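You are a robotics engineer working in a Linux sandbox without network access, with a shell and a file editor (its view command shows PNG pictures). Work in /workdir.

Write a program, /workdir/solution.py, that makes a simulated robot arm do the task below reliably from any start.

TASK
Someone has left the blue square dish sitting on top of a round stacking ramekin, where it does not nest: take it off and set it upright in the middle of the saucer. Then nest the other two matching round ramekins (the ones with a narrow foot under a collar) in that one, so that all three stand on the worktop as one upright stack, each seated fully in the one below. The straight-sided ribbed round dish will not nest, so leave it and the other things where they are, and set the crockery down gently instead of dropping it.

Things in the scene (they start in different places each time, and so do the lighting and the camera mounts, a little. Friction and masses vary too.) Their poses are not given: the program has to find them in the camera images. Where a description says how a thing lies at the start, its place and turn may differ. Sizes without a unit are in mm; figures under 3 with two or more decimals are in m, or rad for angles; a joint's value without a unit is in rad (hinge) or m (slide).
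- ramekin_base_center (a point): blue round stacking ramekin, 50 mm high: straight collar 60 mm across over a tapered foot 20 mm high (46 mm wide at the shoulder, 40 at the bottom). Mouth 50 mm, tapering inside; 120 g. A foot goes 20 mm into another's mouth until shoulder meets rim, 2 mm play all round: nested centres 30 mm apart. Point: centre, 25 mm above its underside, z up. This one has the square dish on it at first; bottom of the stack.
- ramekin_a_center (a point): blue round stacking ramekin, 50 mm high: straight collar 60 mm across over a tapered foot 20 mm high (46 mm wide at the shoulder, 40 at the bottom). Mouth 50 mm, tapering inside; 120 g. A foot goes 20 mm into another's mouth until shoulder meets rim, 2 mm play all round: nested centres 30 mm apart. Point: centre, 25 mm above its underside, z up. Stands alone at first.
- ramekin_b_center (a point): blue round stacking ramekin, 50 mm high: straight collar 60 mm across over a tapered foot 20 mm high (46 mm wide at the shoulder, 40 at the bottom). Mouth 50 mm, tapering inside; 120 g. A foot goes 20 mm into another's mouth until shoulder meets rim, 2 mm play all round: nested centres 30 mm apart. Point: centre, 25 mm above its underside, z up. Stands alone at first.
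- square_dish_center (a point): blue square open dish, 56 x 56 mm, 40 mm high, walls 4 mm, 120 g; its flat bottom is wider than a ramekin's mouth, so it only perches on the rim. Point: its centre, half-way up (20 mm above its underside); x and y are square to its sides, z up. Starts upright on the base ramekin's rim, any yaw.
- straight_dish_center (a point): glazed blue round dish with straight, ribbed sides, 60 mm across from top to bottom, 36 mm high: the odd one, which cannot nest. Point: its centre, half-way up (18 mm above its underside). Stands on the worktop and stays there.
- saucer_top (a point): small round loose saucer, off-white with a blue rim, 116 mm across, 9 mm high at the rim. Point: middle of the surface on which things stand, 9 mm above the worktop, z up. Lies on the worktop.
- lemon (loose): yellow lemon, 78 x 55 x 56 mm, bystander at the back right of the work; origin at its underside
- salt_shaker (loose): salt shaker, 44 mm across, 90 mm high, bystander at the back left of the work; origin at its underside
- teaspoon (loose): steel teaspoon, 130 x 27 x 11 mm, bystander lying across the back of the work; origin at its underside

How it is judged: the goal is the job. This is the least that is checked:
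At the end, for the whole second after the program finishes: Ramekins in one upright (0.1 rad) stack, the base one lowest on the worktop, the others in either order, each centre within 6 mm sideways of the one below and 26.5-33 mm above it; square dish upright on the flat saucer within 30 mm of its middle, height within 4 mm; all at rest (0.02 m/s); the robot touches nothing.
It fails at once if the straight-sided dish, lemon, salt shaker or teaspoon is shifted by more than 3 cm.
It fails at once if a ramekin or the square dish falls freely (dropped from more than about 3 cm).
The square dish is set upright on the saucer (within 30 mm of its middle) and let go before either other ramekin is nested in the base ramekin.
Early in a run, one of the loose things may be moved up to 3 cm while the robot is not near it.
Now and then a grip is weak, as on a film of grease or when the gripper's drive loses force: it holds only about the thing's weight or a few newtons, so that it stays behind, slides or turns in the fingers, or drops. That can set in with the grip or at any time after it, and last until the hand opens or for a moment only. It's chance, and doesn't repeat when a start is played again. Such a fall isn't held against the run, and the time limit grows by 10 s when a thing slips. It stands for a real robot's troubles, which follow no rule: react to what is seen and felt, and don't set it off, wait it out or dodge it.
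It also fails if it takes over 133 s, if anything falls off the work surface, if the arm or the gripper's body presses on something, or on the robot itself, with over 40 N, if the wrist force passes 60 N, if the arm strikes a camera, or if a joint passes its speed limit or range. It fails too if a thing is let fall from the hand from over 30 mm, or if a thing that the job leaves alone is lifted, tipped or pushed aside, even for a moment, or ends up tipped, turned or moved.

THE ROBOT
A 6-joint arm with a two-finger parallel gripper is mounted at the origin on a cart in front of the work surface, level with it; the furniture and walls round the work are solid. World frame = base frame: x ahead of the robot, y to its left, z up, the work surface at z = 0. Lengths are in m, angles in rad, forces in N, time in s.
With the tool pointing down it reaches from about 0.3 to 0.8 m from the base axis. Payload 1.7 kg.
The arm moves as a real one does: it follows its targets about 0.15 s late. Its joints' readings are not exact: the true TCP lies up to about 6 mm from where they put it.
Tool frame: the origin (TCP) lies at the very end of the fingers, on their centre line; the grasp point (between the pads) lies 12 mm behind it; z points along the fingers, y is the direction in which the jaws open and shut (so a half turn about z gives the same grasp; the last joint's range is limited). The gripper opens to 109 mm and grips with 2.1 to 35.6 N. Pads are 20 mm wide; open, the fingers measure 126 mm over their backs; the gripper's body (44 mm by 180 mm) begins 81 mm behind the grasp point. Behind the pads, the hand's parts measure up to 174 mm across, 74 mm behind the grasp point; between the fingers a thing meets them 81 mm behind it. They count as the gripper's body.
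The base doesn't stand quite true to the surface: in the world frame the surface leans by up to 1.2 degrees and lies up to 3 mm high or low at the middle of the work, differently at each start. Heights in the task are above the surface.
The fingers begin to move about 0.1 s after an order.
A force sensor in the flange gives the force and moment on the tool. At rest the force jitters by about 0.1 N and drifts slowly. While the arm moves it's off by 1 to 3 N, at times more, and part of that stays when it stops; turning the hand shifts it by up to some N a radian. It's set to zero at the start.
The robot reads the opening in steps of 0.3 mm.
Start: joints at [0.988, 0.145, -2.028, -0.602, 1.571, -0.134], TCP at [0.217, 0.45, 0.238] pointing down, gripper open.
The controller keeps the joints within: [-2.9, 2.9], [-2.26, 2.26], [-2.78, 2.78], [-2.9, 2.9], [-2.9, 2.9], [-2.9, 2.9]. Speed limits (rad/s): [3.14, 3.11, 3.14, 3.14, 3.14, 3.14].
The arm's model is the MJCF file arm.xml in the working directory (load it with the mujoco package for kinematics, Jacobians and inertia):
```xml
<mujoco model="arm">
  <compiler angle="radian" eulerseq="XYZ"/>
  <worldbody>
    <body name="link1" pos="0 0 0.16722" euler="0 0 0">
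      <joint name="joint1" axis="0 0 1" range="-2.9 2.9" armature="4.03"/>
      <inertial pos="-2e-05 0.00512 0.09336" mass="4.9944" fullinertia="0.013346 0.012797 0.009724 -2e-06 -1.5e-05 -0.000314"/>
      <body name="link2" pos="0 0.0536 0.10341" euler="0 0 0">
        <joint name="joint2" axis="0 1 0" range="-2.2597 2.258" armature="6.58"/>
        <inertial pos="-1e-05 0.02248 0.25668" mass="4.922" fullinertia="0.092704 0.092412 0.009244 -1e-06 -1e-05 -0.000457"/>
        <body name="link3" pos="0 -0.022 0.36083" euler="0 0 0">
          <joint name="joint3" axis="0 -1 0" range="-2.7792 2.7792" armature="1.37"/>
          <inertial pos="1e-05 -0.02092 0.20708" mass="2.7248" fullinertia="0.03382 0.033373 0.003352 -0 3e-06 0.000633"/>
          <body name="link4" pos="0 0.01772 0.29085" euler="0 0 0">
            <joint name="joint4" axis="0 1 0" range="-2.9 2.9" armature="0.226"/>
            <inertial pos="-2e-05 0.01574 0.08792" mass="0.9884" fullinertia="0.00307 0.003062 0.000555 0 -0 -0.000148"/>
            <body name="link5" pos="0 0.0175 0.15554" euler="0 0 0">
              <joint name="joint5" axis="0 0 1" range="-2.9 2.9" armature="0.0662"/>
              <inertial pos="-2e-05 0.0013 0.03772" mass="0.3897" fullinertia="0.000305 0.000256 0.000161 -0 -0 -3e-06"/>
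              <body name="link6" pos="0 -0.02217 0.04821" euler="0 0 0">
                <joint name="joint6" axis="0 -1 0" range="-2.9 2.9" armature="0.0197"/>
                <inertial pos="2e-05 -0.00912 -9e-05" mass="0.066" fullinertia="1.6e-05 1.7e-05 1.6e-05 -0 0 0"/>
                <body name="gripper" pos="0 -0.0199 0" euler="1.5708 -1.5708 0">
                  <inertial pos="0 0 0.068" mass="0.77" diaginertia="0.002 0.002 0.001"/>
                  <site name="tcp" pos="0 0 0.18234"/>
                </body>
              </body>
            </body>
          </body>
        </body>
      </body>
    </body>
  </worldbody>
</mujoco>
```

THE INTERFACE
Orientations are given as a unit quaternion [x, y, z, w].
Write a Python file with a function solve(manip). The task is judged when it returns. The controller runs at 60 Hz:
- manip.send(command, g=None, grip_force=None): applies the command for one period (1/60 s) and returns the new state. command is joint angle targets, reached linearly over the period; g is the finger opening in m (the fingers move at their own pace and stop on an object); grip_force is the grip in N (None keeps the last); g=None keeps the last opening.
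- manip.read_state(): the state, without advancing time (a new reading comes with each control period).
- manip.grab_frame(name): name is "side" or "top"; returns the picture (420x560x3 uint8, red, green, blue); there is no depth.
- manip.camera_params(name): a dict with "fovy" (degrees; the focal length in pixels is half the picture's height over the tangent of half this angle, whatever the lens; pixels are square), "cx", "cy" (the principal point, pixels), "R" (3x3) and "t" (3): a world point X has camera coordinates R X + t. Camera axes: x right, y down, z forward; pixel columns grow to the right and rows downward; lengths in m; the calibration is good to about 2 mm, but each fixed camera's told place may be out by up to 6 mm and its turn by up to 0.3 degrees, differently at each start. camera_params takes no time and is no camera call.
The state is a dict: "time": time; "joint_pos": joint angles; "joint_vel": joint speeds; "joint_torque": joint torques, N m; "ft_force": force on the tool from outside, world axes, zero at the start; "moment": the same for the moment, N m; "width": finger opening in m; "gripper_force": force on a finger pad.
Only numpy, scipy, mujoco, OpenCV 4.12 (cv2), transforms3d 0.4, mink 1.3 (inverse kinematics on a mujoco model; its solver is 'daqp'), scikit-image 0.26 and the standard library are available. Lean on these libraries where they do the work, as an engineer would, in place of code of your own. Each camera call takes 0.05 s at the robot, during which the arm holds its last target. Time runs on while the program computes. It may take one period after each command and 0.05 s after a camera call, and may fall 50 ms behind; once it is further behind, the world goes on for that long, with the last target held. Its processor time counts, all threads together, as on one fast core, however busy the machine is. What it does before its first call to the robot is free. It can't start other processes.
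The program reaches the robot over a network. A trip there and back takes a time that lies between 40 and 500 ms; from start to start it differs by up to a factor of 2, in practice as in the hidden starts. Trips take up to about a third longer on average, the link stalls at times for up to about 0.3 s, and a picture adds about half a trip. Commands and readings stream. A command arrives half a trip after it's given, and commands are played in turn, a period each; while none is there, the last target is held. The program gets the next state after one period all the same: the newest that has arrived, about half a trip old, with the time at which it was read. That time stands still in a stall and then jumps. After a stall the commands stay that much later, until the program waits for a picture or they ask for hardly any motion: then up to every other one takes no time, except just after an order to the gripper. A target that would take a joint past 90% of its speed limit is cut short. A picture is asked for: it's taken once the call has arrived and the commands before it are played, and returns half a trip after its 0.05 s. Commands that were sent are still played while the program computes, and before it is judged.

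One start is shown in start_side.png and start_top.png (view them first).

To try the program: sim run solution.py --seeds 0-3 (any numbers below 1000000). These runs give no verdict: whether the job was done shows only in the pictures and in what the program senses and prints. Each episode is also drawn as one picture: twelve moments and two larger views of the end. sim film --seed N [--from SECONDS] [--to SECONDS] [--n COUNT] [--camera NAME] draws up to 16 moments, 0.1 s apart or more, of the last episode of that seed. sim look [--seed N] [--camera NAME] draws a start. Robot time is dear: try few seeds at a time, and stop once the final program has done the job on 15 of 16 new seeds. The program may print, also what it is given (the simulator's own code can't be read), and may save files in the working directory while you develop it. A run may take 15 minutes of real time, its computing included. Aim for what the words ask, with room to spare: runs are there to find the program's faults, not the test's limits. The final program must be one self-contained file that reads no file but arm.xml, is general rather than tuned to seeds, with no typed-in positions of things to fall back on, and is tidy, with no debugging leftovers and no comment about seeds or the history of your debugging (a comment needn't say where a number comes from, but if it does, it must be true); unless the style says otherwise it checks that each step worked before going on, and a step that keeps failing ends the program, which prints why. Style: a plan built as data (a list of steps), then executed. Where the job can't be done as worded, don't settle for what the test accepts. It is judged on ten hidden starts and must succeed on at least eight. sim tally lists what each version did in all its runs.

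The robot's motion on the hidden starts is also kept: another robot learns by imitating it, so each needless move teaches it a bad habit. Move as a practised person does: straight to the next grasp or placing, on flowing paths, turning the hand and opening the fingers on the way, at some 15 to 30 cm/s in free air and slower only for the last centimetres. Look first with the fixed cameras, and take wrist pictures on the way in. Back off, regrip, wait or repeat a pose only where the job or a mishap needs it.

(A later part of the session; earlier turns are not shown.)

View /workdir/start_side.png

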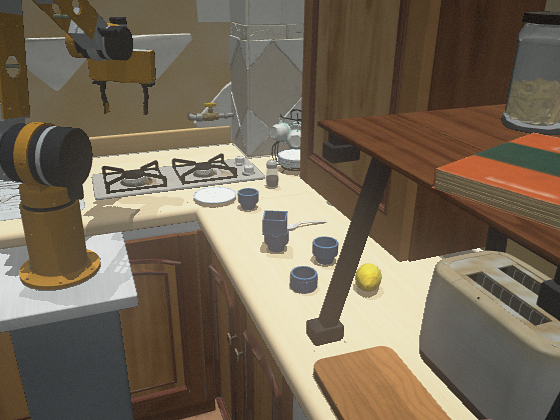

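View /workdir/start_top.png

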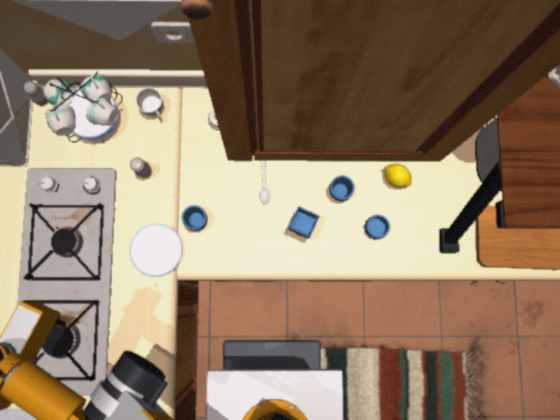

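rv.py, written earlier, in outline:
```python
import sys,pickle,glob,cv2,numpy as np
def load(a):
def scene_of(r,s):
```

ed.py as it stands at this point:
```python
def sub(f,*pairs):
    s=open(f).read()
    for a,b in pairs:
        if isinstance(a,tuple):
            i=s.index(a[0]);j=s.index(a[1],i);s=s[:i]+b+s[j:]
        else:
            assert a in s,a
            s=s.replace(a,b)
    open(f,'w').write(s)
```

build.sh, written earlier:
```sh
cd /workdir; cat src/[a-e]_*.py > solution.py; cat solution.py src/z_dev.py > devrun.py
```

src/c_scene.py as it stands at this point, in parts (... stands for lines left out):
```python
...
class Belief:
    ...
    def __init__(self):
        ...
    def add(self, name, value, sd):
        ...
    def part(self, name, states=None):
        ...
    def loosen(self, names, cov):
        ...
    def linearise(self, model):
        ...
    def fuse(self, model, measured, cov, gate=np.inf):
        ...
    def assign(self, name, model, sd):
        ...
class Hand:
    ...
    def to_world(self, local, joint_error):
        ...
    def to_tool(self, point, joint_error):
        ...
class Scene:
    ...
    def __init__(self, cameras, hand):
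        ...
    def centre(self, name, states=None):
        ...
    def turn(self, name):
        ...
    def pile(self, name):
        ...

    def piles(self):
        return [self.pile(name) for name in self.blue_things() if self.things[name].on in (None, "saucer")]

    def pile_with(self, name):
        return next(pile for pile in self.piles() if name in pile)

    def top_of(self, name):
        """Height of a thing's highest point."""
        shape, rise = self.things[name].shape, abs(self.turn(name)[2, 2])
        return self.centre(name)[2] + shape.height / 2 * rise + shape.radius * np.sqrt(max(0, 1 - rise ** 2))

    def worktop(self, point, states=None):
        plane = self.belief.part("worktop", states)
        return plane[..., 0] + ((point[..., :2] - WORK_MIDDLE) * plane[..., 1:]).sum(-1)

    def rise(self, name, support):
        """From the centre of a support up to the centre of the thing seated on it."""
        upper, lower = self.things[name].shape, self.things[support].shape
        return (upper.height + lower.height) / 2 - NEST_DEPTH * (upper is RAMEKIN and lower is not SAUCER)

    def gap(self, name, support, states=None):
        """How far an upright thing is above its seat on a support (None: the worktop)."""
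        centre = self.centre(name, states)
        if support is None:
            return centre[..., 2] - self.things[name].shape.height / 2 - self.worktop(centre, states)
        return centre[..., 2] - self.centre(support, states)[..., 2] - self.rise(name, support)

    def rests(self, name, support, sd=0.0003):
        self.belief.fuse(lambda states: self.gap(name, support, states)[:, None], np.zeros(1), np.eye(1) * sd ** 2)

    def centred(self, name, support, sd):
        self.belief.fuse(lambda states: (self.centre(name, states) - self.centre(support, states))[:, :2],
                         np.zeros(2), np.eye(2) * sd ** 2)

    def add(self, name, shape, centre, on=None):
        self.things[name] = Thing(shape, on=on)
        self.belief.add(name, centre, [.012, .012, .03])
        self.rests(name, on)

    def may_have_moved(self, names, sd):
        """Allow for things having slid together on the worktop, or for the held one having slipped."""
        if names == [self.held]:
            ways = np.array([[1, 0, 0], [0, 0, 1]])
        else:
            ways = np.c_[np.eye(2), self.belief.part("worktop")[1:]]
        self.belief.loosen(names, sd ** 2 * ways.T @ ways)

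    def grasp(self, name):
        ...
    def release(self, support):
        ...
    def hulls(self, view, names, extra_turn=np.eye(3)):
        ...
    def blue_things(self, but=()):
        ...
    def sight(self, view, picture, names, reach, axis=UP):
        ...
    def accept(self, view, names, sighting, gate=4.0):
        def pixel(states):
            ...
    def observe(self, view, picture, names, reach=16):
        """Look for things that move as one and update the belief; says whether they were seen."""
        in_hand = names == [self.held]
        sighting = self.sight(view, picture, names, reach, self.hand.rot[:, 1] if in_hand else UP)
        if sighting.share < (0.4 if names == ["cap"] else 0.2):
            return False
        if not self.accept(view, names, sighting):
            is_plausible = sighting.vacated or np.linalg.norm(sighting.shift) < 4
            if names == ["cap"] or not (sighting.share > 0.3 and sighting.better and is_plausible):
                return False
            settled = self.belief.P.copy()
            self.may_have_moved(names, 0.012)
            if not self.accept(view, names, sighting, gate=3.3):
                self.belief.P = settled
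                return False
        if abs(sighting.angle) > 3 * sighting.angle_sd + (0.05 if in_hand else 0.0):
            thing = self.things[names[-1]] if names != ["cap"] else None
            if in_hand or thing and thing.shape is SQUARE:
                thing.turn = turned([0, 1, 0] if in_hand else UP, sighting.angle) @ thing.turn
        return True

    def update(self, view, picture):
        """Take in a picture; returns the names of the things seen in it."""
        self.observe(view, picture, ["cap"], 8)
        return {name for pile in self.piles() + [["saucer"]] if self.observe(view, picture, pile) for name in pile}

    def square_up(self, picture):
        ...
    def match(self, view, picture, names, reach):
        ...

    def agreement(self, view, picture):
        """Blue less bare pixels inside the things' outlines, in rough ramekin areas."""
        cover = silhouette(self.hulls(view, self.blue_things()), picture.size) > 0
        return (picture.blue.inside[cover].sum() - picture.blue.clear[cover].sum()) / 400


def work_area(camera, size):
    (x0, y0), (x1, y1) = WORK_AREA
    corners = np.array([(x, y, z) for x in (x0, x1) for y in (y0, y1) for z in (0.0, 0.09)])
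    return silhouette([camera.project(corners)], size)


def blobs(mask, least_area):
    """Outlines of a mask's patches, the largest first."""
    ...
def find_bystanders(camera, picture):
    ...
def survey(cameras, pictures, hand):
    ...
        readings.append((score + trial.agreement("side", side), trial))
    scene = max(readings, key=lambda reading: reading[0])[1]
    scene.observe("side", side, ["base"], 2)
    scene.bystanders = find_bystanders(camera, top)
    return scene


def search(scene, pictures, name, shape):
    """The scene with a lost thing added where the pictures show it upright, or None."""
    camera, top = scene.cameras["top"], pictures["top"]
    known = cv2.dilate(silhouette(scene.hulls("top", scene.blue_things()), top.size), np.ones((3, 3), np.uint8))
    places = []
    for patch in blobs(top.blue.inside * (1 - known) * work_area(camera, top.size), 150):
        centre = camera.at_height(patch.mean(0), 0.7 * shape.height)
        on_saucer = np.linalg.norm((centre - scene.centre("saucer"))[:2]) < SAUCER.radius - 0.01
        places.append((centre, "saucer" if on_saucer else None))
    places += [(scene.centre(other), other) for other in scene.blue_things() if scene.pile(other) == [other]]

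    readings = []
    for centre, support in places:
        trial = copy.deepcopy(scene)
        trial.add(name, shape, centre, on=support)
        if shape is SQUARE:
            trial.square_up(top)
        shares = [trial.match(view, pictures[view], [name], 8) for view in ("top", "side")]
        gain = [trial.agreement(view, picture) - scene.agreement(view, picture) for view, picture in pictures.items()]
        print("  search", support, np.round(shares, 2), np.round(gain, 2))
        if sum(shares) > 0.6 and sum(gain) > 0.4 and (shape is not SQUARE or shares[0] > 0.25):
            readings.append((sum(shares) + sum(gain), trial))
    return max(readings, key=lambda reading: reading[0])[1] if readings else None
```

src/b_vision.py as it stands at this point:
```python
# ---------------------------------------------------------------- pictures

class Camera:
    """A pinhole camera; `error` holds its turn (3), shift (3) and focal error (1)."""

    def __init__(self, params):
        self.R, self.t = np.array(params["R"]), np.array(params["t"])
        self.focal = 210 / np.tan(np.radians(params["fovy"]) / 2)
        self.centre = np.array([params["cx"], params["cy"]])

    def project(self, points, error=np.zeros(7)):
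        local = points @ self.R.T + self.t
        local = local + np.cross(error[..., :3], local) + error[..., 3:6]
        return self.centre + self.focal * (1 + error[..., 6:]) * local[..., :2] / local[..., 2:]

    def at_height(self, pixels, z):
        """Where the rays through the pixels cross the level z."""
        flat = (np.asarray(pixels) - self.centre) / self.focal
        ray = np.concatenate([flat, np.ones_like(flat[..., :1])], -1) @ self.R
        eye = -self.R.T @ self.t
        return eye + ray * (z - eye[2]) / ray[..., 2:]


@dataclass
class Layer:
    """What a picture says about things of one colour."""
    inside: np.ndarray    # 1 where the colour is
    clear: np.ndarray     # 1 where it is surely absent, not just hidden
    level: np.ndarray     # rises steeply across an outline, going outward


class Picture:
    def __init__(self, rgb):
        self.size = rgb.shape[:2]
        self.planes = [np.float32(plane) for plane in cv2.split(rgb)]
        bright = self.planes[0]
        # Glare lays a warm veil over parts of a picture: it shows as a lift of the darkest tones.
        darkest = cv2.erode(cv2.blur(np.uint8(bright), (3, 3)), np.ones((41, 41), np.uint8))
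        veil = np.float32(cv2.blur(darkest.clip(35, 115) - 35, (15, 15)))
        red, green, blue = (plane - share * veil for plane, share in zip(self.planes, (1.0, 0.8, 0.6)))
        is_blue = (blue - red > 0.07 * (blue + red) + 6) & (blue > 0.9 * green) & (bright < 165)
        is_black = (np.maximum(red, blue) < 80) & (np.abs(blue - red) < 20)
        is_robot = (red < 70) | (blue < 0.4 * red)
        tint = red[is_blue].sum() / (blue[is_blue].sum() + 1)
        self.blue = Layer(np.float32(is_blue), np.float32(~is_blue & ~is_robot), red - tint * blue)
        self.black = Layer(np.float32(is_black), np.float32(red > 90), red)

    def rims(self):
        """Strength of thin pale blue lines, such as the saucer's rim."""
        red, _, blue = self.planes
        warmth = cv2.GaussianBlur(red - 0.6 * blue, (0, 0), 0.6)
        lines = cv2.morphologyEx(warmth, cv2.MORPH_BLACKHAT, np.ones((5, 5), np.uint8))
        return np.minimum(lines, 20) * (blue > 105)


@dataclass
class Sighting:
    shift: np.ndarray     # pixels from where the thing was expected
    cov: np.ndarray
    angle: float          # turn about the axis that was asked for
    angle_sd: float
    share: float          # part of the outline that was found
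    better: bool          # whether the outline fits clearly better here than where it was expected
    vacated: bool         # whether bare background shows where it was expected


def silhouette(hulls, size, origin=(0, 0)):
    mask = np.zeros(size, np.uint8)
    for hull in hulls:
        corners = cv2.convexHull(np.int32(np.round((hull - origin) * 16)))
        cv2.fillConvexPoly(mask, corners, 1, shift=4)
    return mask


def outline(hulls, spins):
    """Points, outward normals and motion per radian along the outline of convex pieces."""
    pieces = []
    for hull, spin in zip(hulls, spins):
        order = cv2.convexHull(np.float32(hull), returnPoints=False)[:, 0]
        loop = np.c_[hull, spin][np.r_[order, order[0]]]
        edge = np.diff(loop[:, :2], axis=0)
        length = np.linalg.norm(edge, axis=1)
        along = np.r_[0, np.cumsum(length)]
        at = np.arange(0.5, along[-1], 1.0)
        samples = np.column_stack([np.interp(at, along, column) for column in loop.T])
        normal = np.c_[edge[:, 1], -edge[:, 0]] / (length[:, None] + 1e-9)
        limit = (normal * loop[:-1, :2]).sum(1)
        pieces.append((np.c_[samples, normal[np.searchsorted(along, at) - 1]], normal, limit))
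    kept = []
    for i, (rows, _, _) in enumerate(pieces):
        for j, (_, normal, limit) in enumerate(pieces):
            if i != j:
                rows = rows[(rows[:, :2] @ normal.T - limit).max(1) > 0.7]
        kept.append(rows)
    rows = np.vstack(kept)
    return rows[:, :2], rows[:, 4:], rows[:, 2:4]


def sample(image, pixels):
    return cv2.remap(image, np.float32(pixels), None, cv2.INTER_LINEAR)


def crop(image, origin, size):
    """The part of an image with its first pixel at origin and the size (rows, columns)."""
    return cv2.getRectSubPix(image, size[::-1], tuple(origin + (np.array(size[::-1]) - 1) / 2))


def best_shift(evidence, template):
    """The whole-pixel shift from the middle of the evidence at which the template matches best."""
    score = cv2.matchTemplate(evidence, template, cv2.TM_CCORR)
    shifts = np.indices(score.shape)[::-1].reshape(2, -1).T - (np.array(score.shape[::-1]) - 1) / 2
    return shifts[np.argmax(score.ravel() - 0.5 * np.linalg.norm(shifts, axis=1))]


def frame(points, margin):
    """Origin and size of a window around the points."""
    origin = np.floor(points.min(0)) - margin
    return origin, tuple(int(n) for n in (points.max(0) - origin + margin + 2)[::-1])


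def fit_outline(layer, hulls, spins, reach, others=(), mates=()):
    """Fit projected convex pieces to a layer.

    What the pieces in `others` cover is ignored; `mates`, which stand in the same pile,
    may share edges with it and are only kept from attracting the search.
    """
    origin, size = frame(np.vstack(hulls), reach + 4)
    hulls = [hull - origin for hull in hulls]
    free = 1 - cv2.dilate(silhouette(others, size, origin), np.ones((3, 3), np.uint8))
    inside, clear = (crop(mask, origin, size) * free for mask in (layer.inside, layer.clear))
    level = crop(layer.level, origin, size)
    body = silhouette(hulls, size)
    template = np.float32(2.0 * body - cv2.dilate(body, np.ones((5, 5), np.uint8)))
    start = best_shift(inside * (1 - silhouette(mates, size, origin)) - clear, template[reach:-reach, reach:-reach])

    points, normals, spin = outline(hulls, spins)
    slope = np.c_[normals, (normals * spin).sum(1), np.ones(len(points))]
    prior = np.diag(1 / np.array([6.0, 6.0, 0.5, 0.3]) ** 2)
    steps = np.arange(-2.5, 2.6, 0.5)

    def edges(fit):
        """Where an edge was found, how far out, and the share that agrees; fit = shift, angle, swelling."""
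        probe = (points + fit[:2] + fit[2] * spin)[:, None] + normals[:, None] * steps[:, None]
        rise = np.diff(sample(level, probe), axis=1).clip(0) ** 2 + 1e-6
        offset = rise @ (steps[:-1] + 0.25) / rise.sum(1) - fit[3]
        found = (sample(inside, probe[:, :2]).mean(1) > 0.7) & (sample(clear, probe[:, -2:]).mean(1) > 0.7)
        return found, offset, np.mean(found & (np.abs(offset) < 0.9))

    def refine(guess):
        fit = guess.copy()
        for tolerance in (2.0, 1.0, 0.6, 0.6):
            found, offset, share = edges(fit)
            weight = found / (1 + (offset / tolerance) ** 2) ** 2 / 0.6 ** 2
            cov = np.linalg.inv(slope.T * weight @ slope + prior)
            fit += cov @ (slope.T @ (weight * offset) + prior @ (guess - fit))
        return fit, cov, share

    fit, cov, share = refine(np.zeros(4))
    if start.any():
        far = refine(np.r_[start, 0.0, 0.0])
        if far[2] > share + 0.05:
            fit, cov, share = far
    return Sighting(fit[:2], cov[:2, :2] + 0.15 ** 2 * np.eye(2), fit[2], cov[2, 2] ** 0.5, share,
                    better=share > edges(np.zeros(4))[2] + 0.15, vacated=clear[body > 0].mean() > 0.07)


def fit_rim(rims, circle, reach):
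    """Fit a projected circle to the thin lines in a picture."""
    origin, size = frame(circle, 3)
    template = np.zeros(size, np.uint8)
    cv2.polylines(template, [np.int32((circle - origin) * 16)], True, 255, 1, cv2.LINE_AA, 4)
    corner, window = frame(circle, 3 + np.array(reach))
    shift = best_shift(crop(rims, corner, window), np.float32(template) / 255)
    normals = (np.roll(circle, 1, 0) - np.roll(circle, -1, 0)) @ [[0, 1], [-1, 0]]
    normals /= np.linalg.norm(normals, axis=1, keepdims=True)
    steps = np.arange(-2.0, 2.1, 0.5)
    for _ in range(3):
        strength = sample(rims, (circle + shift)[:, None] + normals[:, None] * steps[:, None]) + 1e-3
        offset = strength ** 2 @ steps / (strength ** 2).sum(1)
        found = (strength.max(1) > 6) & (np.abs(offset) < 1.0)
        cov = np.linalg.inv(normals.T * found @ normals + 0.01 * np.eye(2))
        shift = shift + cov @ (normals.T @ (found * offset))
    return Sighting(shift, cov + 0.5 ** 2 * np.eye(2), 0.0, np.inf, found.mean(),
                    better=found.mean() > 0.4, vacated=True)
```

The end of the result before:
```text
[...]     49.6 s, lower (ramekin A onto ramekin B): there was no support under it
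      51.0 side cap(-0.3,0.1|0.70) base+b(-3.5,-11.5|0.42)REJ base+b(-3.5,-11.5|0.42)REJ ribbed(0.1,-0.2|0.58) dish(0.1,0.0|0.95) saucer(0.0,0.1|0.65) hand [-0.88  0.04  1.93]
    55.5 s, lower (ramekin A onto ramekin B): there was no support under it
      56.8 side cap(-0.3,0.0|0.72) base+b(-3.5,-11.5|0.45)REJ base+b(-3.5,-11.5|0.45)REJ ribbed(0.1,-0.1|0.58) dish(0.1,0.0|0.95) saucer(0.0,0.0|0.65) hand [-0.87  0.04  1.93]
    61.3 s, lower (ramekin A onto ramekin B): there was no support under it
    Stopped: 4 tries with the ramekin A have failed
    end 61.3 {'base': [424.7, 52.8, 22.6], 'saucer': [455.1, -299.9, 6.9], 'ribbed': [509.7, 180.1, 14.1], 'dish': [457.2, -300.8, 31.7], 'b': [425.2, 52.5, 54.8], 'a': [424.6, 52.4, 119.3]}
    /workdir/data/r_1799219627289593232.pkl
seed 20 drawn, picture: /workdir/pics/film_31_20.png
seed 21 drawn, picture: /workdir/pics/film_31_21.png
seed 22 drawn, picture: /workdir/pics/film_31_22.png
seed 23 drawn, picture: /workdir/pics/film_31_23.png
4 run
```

```bash
cd /workdir; python - <<'E'
from rv import *
T=[]
for k,ts in (('9500146222233',[17]),('9696990699656',[9,22,42]),('9563850912467',[24]),('9627289593232',[24,41,60])):
  r=load(k)
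  for t in ts:
    a=min((f for f in r['frames'] if f[0]=='top'),key=lambda f:abs(f[2]['time']-t));b=min((f for f in r['frames'] if f[0]=='side'),key=lambda f:abs(f[2]['time']-t))
    T.append(cv2.resize(np.hstack([a[1][140:300,120:440,::-1],b[1][160:320,180:360,::-1]]),None,fx=2,fy=2,interpolation=cv2.INTER_CUBIC))
cv2.imwrite('m1.png',np.vstack([np.hstack(T[i:i+2]) for i in range(0,8,2)]))
E
```

View /workdir/m1.png

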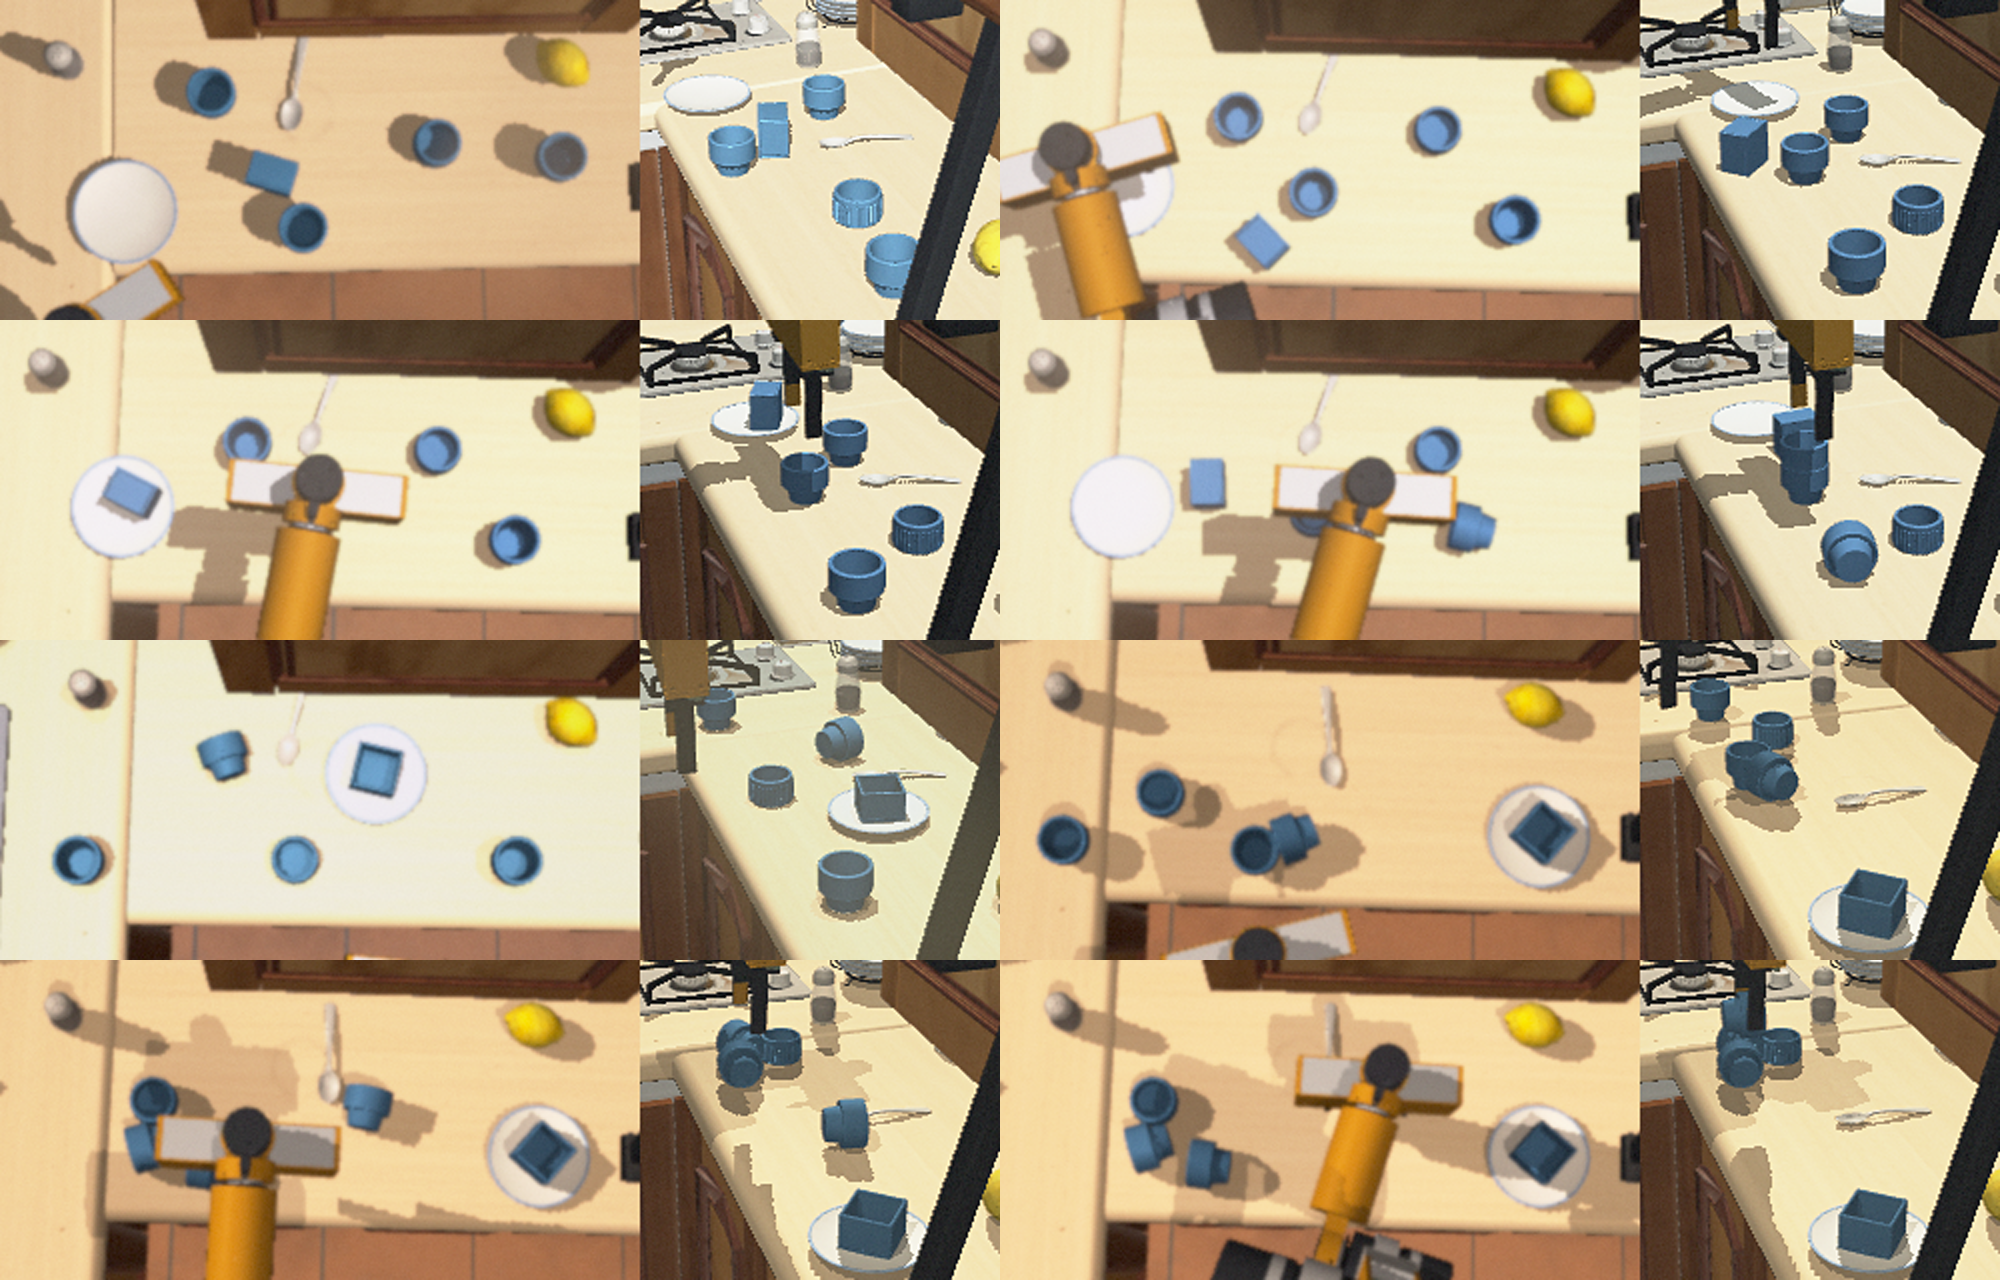

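```bash
cd /workdir; python - <<'E'
from ed import sub
sub('src/c_scene.py',
(("    def top_of(self","    def worktop(self"),'''    def corners(self, name):
        """A thing's corners about its centre, in world axes."""
        return np.vstack(self.things[name].shape.parts) @ self.turn(name).T

    def top_of(self, name):
        return self.centre(name)[2] + self.corners(name)[:, 2].max()

    def tilt(self, name):
        return np.arccos(np.clip(self.turn(name)[2, 2], -1, 1))

'''),
(("    def gap(self","    def rests"),'''    def gap(self, name, support, states=None):
        """How far a thing is above its seat on a support (None: the worktop)."""
        centre, half = self.centre(name, states), self.things[name].shape.height / 2
        depth = half if name == "saucer" else -self.corners(name)[:, 2].min()
        if support is None:
            return centre[..., 2] - depth - self.worktop(centre, states)
        return centre[..., 2] - depth + half - self.centre(support, states)[..., 2] - self.rise(name, support)

'''),
(("    def add(self, name, shape, centre","    def may_have_moved"),'''    def add(self, name, shape, centre, on=None, turn=np.eye(3), gap_sd=0.0003):
        self.things[name] = Thing(shape, turn, on)
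        self.belief.add(name, centre, [.012, .012, .05])
        self.rests(name, on, gap_sd)

'''),
(("        if abs(sighting.angle) > 3 *","    def update"),'''        if names != ["cap"] and abs(sighting.angle) > 3 * sighting.angle_sd + 0.05 * in_hand:
            thing = self.things[names[-1]]
            thing.turn = turned([0, 1, 0] if in_hand else UP, sighting.angle) @ thing.turn
        return True

'''),
("""

def work_area""",'''
    def misfit(self, view, picture, name):
        """Bare pixels inside a thing's outline and stray blue ones around it, as a share of its area."""
        origin, size = frame(np.vstack(self.hulls(view, [name])), 8)
        own, everything = (silhouette(self.hulls(view, names), size, origin) for names in ([name], self.blue_things()))
        pixel = np.ones((3, 3), np.uint8)
        bare = crop(picture.blue.clear, origin, size) * cv2.erode(own, pixel)
        stray = crop(picture.blue.inside, origin, size) * (1 - cv2.dilate(everything, pixel))
        return (bare.sum() + stray.sum()) / own.sum()

    def mouth_evidence(self, pictures):
        """Positive if the dish's open face is where it is believed: that face is shaded, its bottom plain."""
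        corners, centre, turn = SQUARE.parts[0], self.centre("dish"), self.turn("dish")
        evidence = 0.0
        for view, picture in pictures.items():
            camera = self.cameras[view]
            facing = np.sign((camera.eye - centre) @ turn[:, 2])
            face = camera.project(centre + corners[corners[:, 2] * facing > 0] @ turn.T, self.belief.part(view))
            blue = silhouette([face], picture.size) * np.uint8(picture.blue.inside)
            shades = picture.planes[2][cv2.erode(blue, np.ones((3, 3), np.uint8)) > 0]
            if len(shades) > 20:
                print("   mouth", view, facing, len(shades), shades.std().round(1))
                evidence += facing * len(shades) * np.clip(shades.std() - 7, -4, 4)
        return evidence


def work_area'''),
)
s=open('src/c_scene.py').read()
s=s[:s.index('def search(')]+'''def ways_to_lie(shape):
    """Turns from which to start fitting a fallen thing."""
    if shape is SQUARE:
        pairs = [(0, k * np.pi / 8) for k in range(4)] + [(np.pi / 2, k * np.pi / 8) for k in range(8)]
    else:
        pairs = [(0, 0), (np.pi, 0)] + [(tilt, k * np.pi / 6) for tilt in (0.5, 1.1, np.pi / 2) for k in range(12)]
    return [turned(UP, heading) @ turned([0, 1, 0], tilt) for tilt, heading in pairs]


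def fit_fallen(scene, pictures, name, shape, centre, support, turn):
    """A copy of the scene with the thing added and fitted to both pictures, and the outline found."""
    gap_sd = 0.004 if support in (None, "saucer") else 0.015
    for _ in range(3):
        trial, shares = copy.deepcopy(scene), {}
        trial.add(name, shape, centre, support, turn, gap_sd)
        thing = trial.things[name]
        for view, picture in pictures.items():
            gaze = scene.cameras[view].R[2]
            for axis in (gaze, np.array([1.0, 0.0, 0.0])):
                sighting = trial.sight(view, picture, [name], 8, axis)
                if sighting.share > 0.1 and sighting.angle_sd < 0.12:
                    thing.turn = turned(axis, sighting.angle) @ thing.turn
            shares[view] = trial.match(view, picture, [name], 8)
        centre, turn = trial.centre(name), thing.turn
    return trial, shares


def search(scene, pictures, name, shape):
    """The scene with a lost thing added, however it lies, or None if the pictures do not show it well."""
    camera, top = scene.cameras["top"], pictures["top"]
    known = cv2.dilate(silhouette(scene.hulls("top", scene.blue_things()), top.size), np.ones((3, 3), np.uint8))
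    places = [(scene.centre(pile[-1]), pile[-1]) for pile in scene.piles()]
    for patch in blobs(top.blue.inside * (1 - known) * work_area(camera, top.size), 150)[:1]:
        centre = camera.at_height(patch.mean(0), 0.035)
        on_saucer = np.linalg.norm((centre - scene.centre("saucer"))[:2]) < SAUCER.radius - 0.015
        places = [(centre, "saucer" if on_saucer else None)] + [
            place for place in places if np.linalg.norm((place[0] - centre)[:2]) < 0.055]

    def gain(trial):
        return sum(trial.agreement(view, picture) for view, picture in pictures.items()) - before

    before, starts = 0.0, []
    before = gain(scene)
    for centre, support in places:
        for turn in ways_to_lie(shape):
            trial = copy.copy(scene)
            trial.things, trial.belief = dict(scene.things), copy.deepcopy(scene.belief)
            trial.add(name, shape, centre, support, turn)
            starts.append((gain(trial), centre, support, turn))
    starts.sort(key=lambda start: -start[0])

    readings = []
    for _, centre, support, turn in starts[:5]:
        trial, shares = fit_fallen(scene, pictures, name, shape, centre, support, turn)
        misfit = max(trial.misfit(view, picture, name) for view, picture in pictures.items())
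        print("  search", support, "tilt %.2f" % trial.tilt(name), {k: round(float(v), 2) for k, v in shares.items()}, "gain %.2f misfit %.3f" % (gain(trial), misfit), trial.centre(name).round(3), "gap %.4f" % trial.gap(name, support))
        if shares["top"] > 0.4 and sum(shares.values()) > 0.8 and gain(trial) > 0.3 and misfit < 0.05:
            readings.append((sum(shares.values()) + gain(trial) - 10 * misfit, trial))
    if not readings:
        return None
    found = max(readings, key=lambda reading: reading[0])[1]
    thing = found.things[name]
    if shape is SQUARE and found.mouth_evidence(pictures) < 0:
        thing.turn = thing.turn @ turned([1, 0, 0], np.pi)
    if found.tilt(name) < 0.15:
        thing.turn = turned(UP, np.arctan2(thing.turn[1, 0], thing.turn[0, 0]))
    return found


'''
open('src/c_scene.py','w').write(s)
sub('src/b_vision.py',("""params["cy"]])
""","""params["cy"]])
        self.eye = -self.R.T @ self.t
"""),("""        eye = -self.R.T @ self.t
        return eye + ray * (z - eye[2])""","        return self.eye + ray * (z - self.eye[2])"))
E
sh build.sh; cat > ts.py <<'E'
from rv import *
import time
T=[]
for k,ts in (('9500146222233',[17]),('9696990699656',[9,22,42]),('9563850912467',[9,24]),('9627289593232',[9,24,41]),('9135893692543',[26])):
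  r=load(k)
  for t in ts:
    i,a,b=min((e for e in r['ev'] if r['frames'][e[0]][0]=='top'),key=lambda e:abs(r['frames'][e[0]][2]['time']-t))
    sc=scene_of(r,b);name=[n for n in('dish','a','b') if n not in sc.things][0]
    pics={'top':Picture(r['frames'][i][1]),'side':Picture(r['frames'][i+1][1])};t0=time.process_time()
    print(k,t,name);f=search(sc,pics,name,SQUARE if name=='dish' else RAMEKIN);print('  ->',f and (f.turn(name)[:,2]),round(time.process_time()-t0,2))
    sc=f or sc
    T.append(np.hstack([draw(sc,'top',r['frames'][i][1],2)[280:600,240:880],draw(sc,'side',r['frames'][i+1][1],2)[320:640,360:720]]))
cv2.imwrite('m1.png',np.vstack([np.hstack(T[i:i+2]) for i in range(0,10,2)]))
E
python ts.py
```

View /workdir/m1.png

```text
9500146222233 17 dish
  search None tilt 1.61 {'top': 0.96, 'side': 0.77} gain 1.73 misfit 0.004 [0.48 0.04 0.03] gap -0.0009
  search None tilt 1.54 {'top': 0.96, 'side': 0.77} gain 1.72 misfit 0.002 [0.48 0.04 0.03] gap -0.0009
  search None tilt 1.61 {'top': 0.96, 'side': 0.77} gain 1.72 misfit 0.004 [0.48 0.04 0.03] gap -0.0007
  search None tilt 1.47 {'top': 0.42, 'side': 0.0} gain 0.83 misfit 0.360 [0.48 0.03 0.03] gap -0.0002
  search None tilt 1.76 {'top': 0.41, 'side': 0.42} gain 1.21 misfit 0.203 [0.47 0.04 0.03] gap -0.0028
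  -> [ 0.95 -0.31  0.04] 0.76
9696990699656 9 dish
  search None tilt 1.54 {'top': 0.96, 'side': 0.96} gain 2.03 misfit 0.023 [0.42 0.05 0.03] gap 0.0000
  search None tilt 1.54 {'top': 0.95, 'side': 0.96} gain 2.04 misfit 0.023 [0.42 0.05 0.03] gap 0.0001
  search None tilt 1.54 {'top': 0.95, 'side': 0.96} gain 2.06 misfit 0.022 [0.42 0.05 0.03] gap 0.0000
  search None tilt 1.64 {'top': 0.24, 'side': 0.55} gain 1.64 misfit 0.204 [0.42 0.05 0.03] gap -0.0023
  search None tilt 1.63 {'top': 0.22, 'side': 0.63} gain 1.69 misfit 0.260 [0.42 0.05 0.03] gap -0.0022
   mouth side -1.0 147 2.2
  -> [-0.71  0.7   0.03] 0.99
9696990699656 22 b
  search None tilt 1.82 {'top': 0.49, 'side': 0.53} gain 1.56 misfit 0.100 [0.56 0.07 0.03] gap -0.0024
  search None tilt 1.59 {'top': 0.51, 'side': 0.56} gain 1.56 misfit 0.100 [0.56 0.07 0.03] gap 0.0011
  search None tilt 1.78 {'top': 0.62, 'side': 0.55} gain 1.72 misfit 0.056 [0.57 0.07 0.03] gap -0.0037
  search None tilt 1.22 {'top': 0.46, 'side': 0.44} gain 1.43 misfit 0.140 [0.57 0.08 0.03] gap -0.0010
  search None tilt 1.73 {'top': 0.51, 'side': 0.57} gain 1.52 misfit 0.092 [0.56 0.07 0.03] gap -0.0018
  -> None 0.8
9696990699656 42 a
  search None tilt 0.70 {'top': 0.48, 'side': 0.99} gain 2.17 misfit 0.128 [ 0.46 -0.2   0.03] gap -0.0075
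  search None tilt 1.61 {'top': 0.42, 'side': 0.51} gain 2.01 misfit 0.111 [ 0.46 -0.21  0.03] gap -0.0018
  search None tilt 1.66 {'top': 0.4, 'side': 0.74} gain 2.10 misfit 0.101 [ 0.46 -0.2   0.04] gap 0.0014
  search None tilt 0.42 {'top': 0.53, 'side': 1.0} gain 2.10 misfit 0.117 [ 0.46 -0.2   0.02] gap -0.0085
  search None tilt 1.45 {'top': 0.48, 'side': 0.0} gain 1.97 misfit 0.124 [ 0.46 -0.2   0.03] gap -0.0001
  -> None 0.82
9563850912467 9 dish
  search base tilt 1.71 {'top': 0.61, 'side': 0.74} gain 1.42 misfit 0.028 [ 0.45 -0.22  0.06] gap -0.0178
  search base tilt 1.60 {'top': 0.51, 'side': 0.0} gain 0.91 misfit 0.234 [ 0.45 -0.23  0.08] gap -0.0005
  search base tilt 1.58 {'top': 0.4, 'side': 0.37} gain 1.04 misfit 0.114 [ 0.45 -0.23  0.07] gap -0.0122
  search base tilt 0.05 {'top': 0.7, 'side': 0.71} gain 1.37 misfit 0.015 [ 0.45 -0.23  0.07] gap -0.0014
  search base tilt 1.65 {'top': 0.61, 'side': 0.74} gain 1.39 misfit 0.031 [ 0.45 -0.22  0.06] gap -0.0175
   mouth top 1.0 466 38.4
   mouth side 1.0 285 18.5
  -> [0. 0. 1.] 1.38
9563850912467 24 b
  search None tilt 1.58 {'top': 1.0, 'side': 0.96} gain 1.67 misfit 0.011 [0.57 0.12 0.03] gap -0.0017
  search None tilt 1.53 {'top': 0.99, 'side': 0.95} gain 1.70 misfit 0.008 [0.57 0.12 0.03] gap -0.0017
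  search None tilt 1.54 {'top': 0.99, 'side': 0.95} gain 1.72 misfit 0.002 [0.57 0.12 0.03] gap -0.0017
  search None tilt 1.79 {'top': 0.46, 'side': 0.91} gain 1.54 misfit 0.106 [0.57 0.12 0.03] gap -0.0059
  search None tilt 1.54 {'top': 0.99, 'side': 0.97} gain 1.69 misfit 0.006 [0.57 0.12 0.03] gap -0.0018
  -> [0.95 0.32 0.03] 1.19
9627289593232 9 dish
  search None tilt 0.03 {'top': 0.76, 'side': 0.67} gain 2.53 misfit 0.031 [ 0.46 -0.17  0.02] gap -0.0007
  search None tilt 0.03 {'top': 0.76, 'side': 0.67} gain 2.55 misfit 0.028 [ 0.46 -0.17  0.02] gap -0.0007
  search None tilt 1.49 {'top': 0.74, 'side': 0.0} gain 2.03 misfit 0.274 [ 0.46 -0.17  0.04] gap 0.0017
  search None tilt 1.61 {'top': 0.72, 'side': 0.52} gain 2.16 misfit 0.118 [ 0.46 -0.17  0.03] gap -0.0032
  search None tilt 1.23 {'top': 0.74, 'side': 0.0} gain 2.00 misfit 0.255 [ 0.46 -0.17  0.03] gap -0.0024
   mouth top 1.0 404 16.9
   mouth side 1.0 157 7.1
  -> [0. 0. 1.] 0.86
9627289593232 24 b
  search None tilt 1.55 {'top': 0.62, 'side': 0.48} gain 1.34 misfit 0.027 [0.45 0.   0.03] gap -0.0021
  search None tilt 1.55 {'top': 0.63, 'side': 0.48} gain 1.33 misfit 0.019 [0.45 0.   0.03] gap -0.0023
  search None tilt 1.37 {'top': 0.39, 'side': 0.41} gain 1.29 misfit 0.067 [0.45 0.01 0.03] gap -0.0046
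  search None tilt 1.55 {'top': 0.65, 'side': 0.47} gain 1.34 misfit 0.025 [0.45 0.   0.03] gap -0.0022
  search None tilt 1.00 {'top': 0.47, 'side': 0.38} gain 1.28 misfit 0.073 [0.45 0.01 0.02] gap -0.0049
  -> [-0.45  0.89  0.02] 1.06
9627289593232 41 a
  search None tilt 1.55 {'top': 0.95, 'side': 1.0} gain 1.74 misfit 0.026 [ 0.51 -0.08  0.03] gap -0.0036
  search None tilt 1.55 {'top': 0.94, 'side': 0.99} gain 1.74 misfit 0.026 [ 0.51 -0.08  0.03] gap -0.0036
  search None tilt 1.40 {'top': 0.63, 'side': 0.58} gain 1.59 misfit 0.080 [ 0.51 -0.08  0.03] gap -0.0005
  search None tilt 0.79 {'top': 0.42, 'side': 0.66} gain 1.45 misfit 0.151 [ 0.51 -0.09  0.03] gap -0.0046
  search None tilt 1.59 {'top': 0.49, 'side': 0.52} gain 1.40 misfit 0.173 [ 0.51 -0.09  0.03] gap -0.0011
  -> [ 0.98 -0.18  0.02] 0.79
9135893692543 26 b
  search None tilt 0.01 {'top': 1.0, 'side': 0.95} gain 1.73 misfit 0.018 [0.54 0.14 0.02] gap -0.0002
  search None tilt 1.76 {'top': 0.57, 'side': 0.67} gain 1.72 misfit 0.044 [0.53 0.14 0.03] gap -0.0031
  search None tilt 1.66 {'top': 0.6, 'side': 0.69} gain 1.70 misfit 0.058 [0.54 0.14 0.02] gap -0.0073
  search None tilt 1.82 {'top': 0.56, 'side': 0.55} gain 1.60 misfit 0.061 [0.54 0.14 0.03] gap -0.0030
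  search None tilt 0.82 {'top': 0.61, 'side': 0.96} gain 1.57 misfit 0.105 [0.53 0.14 0.03] gap -0.0047
  -> [0. 0. 1.] 0.91
```

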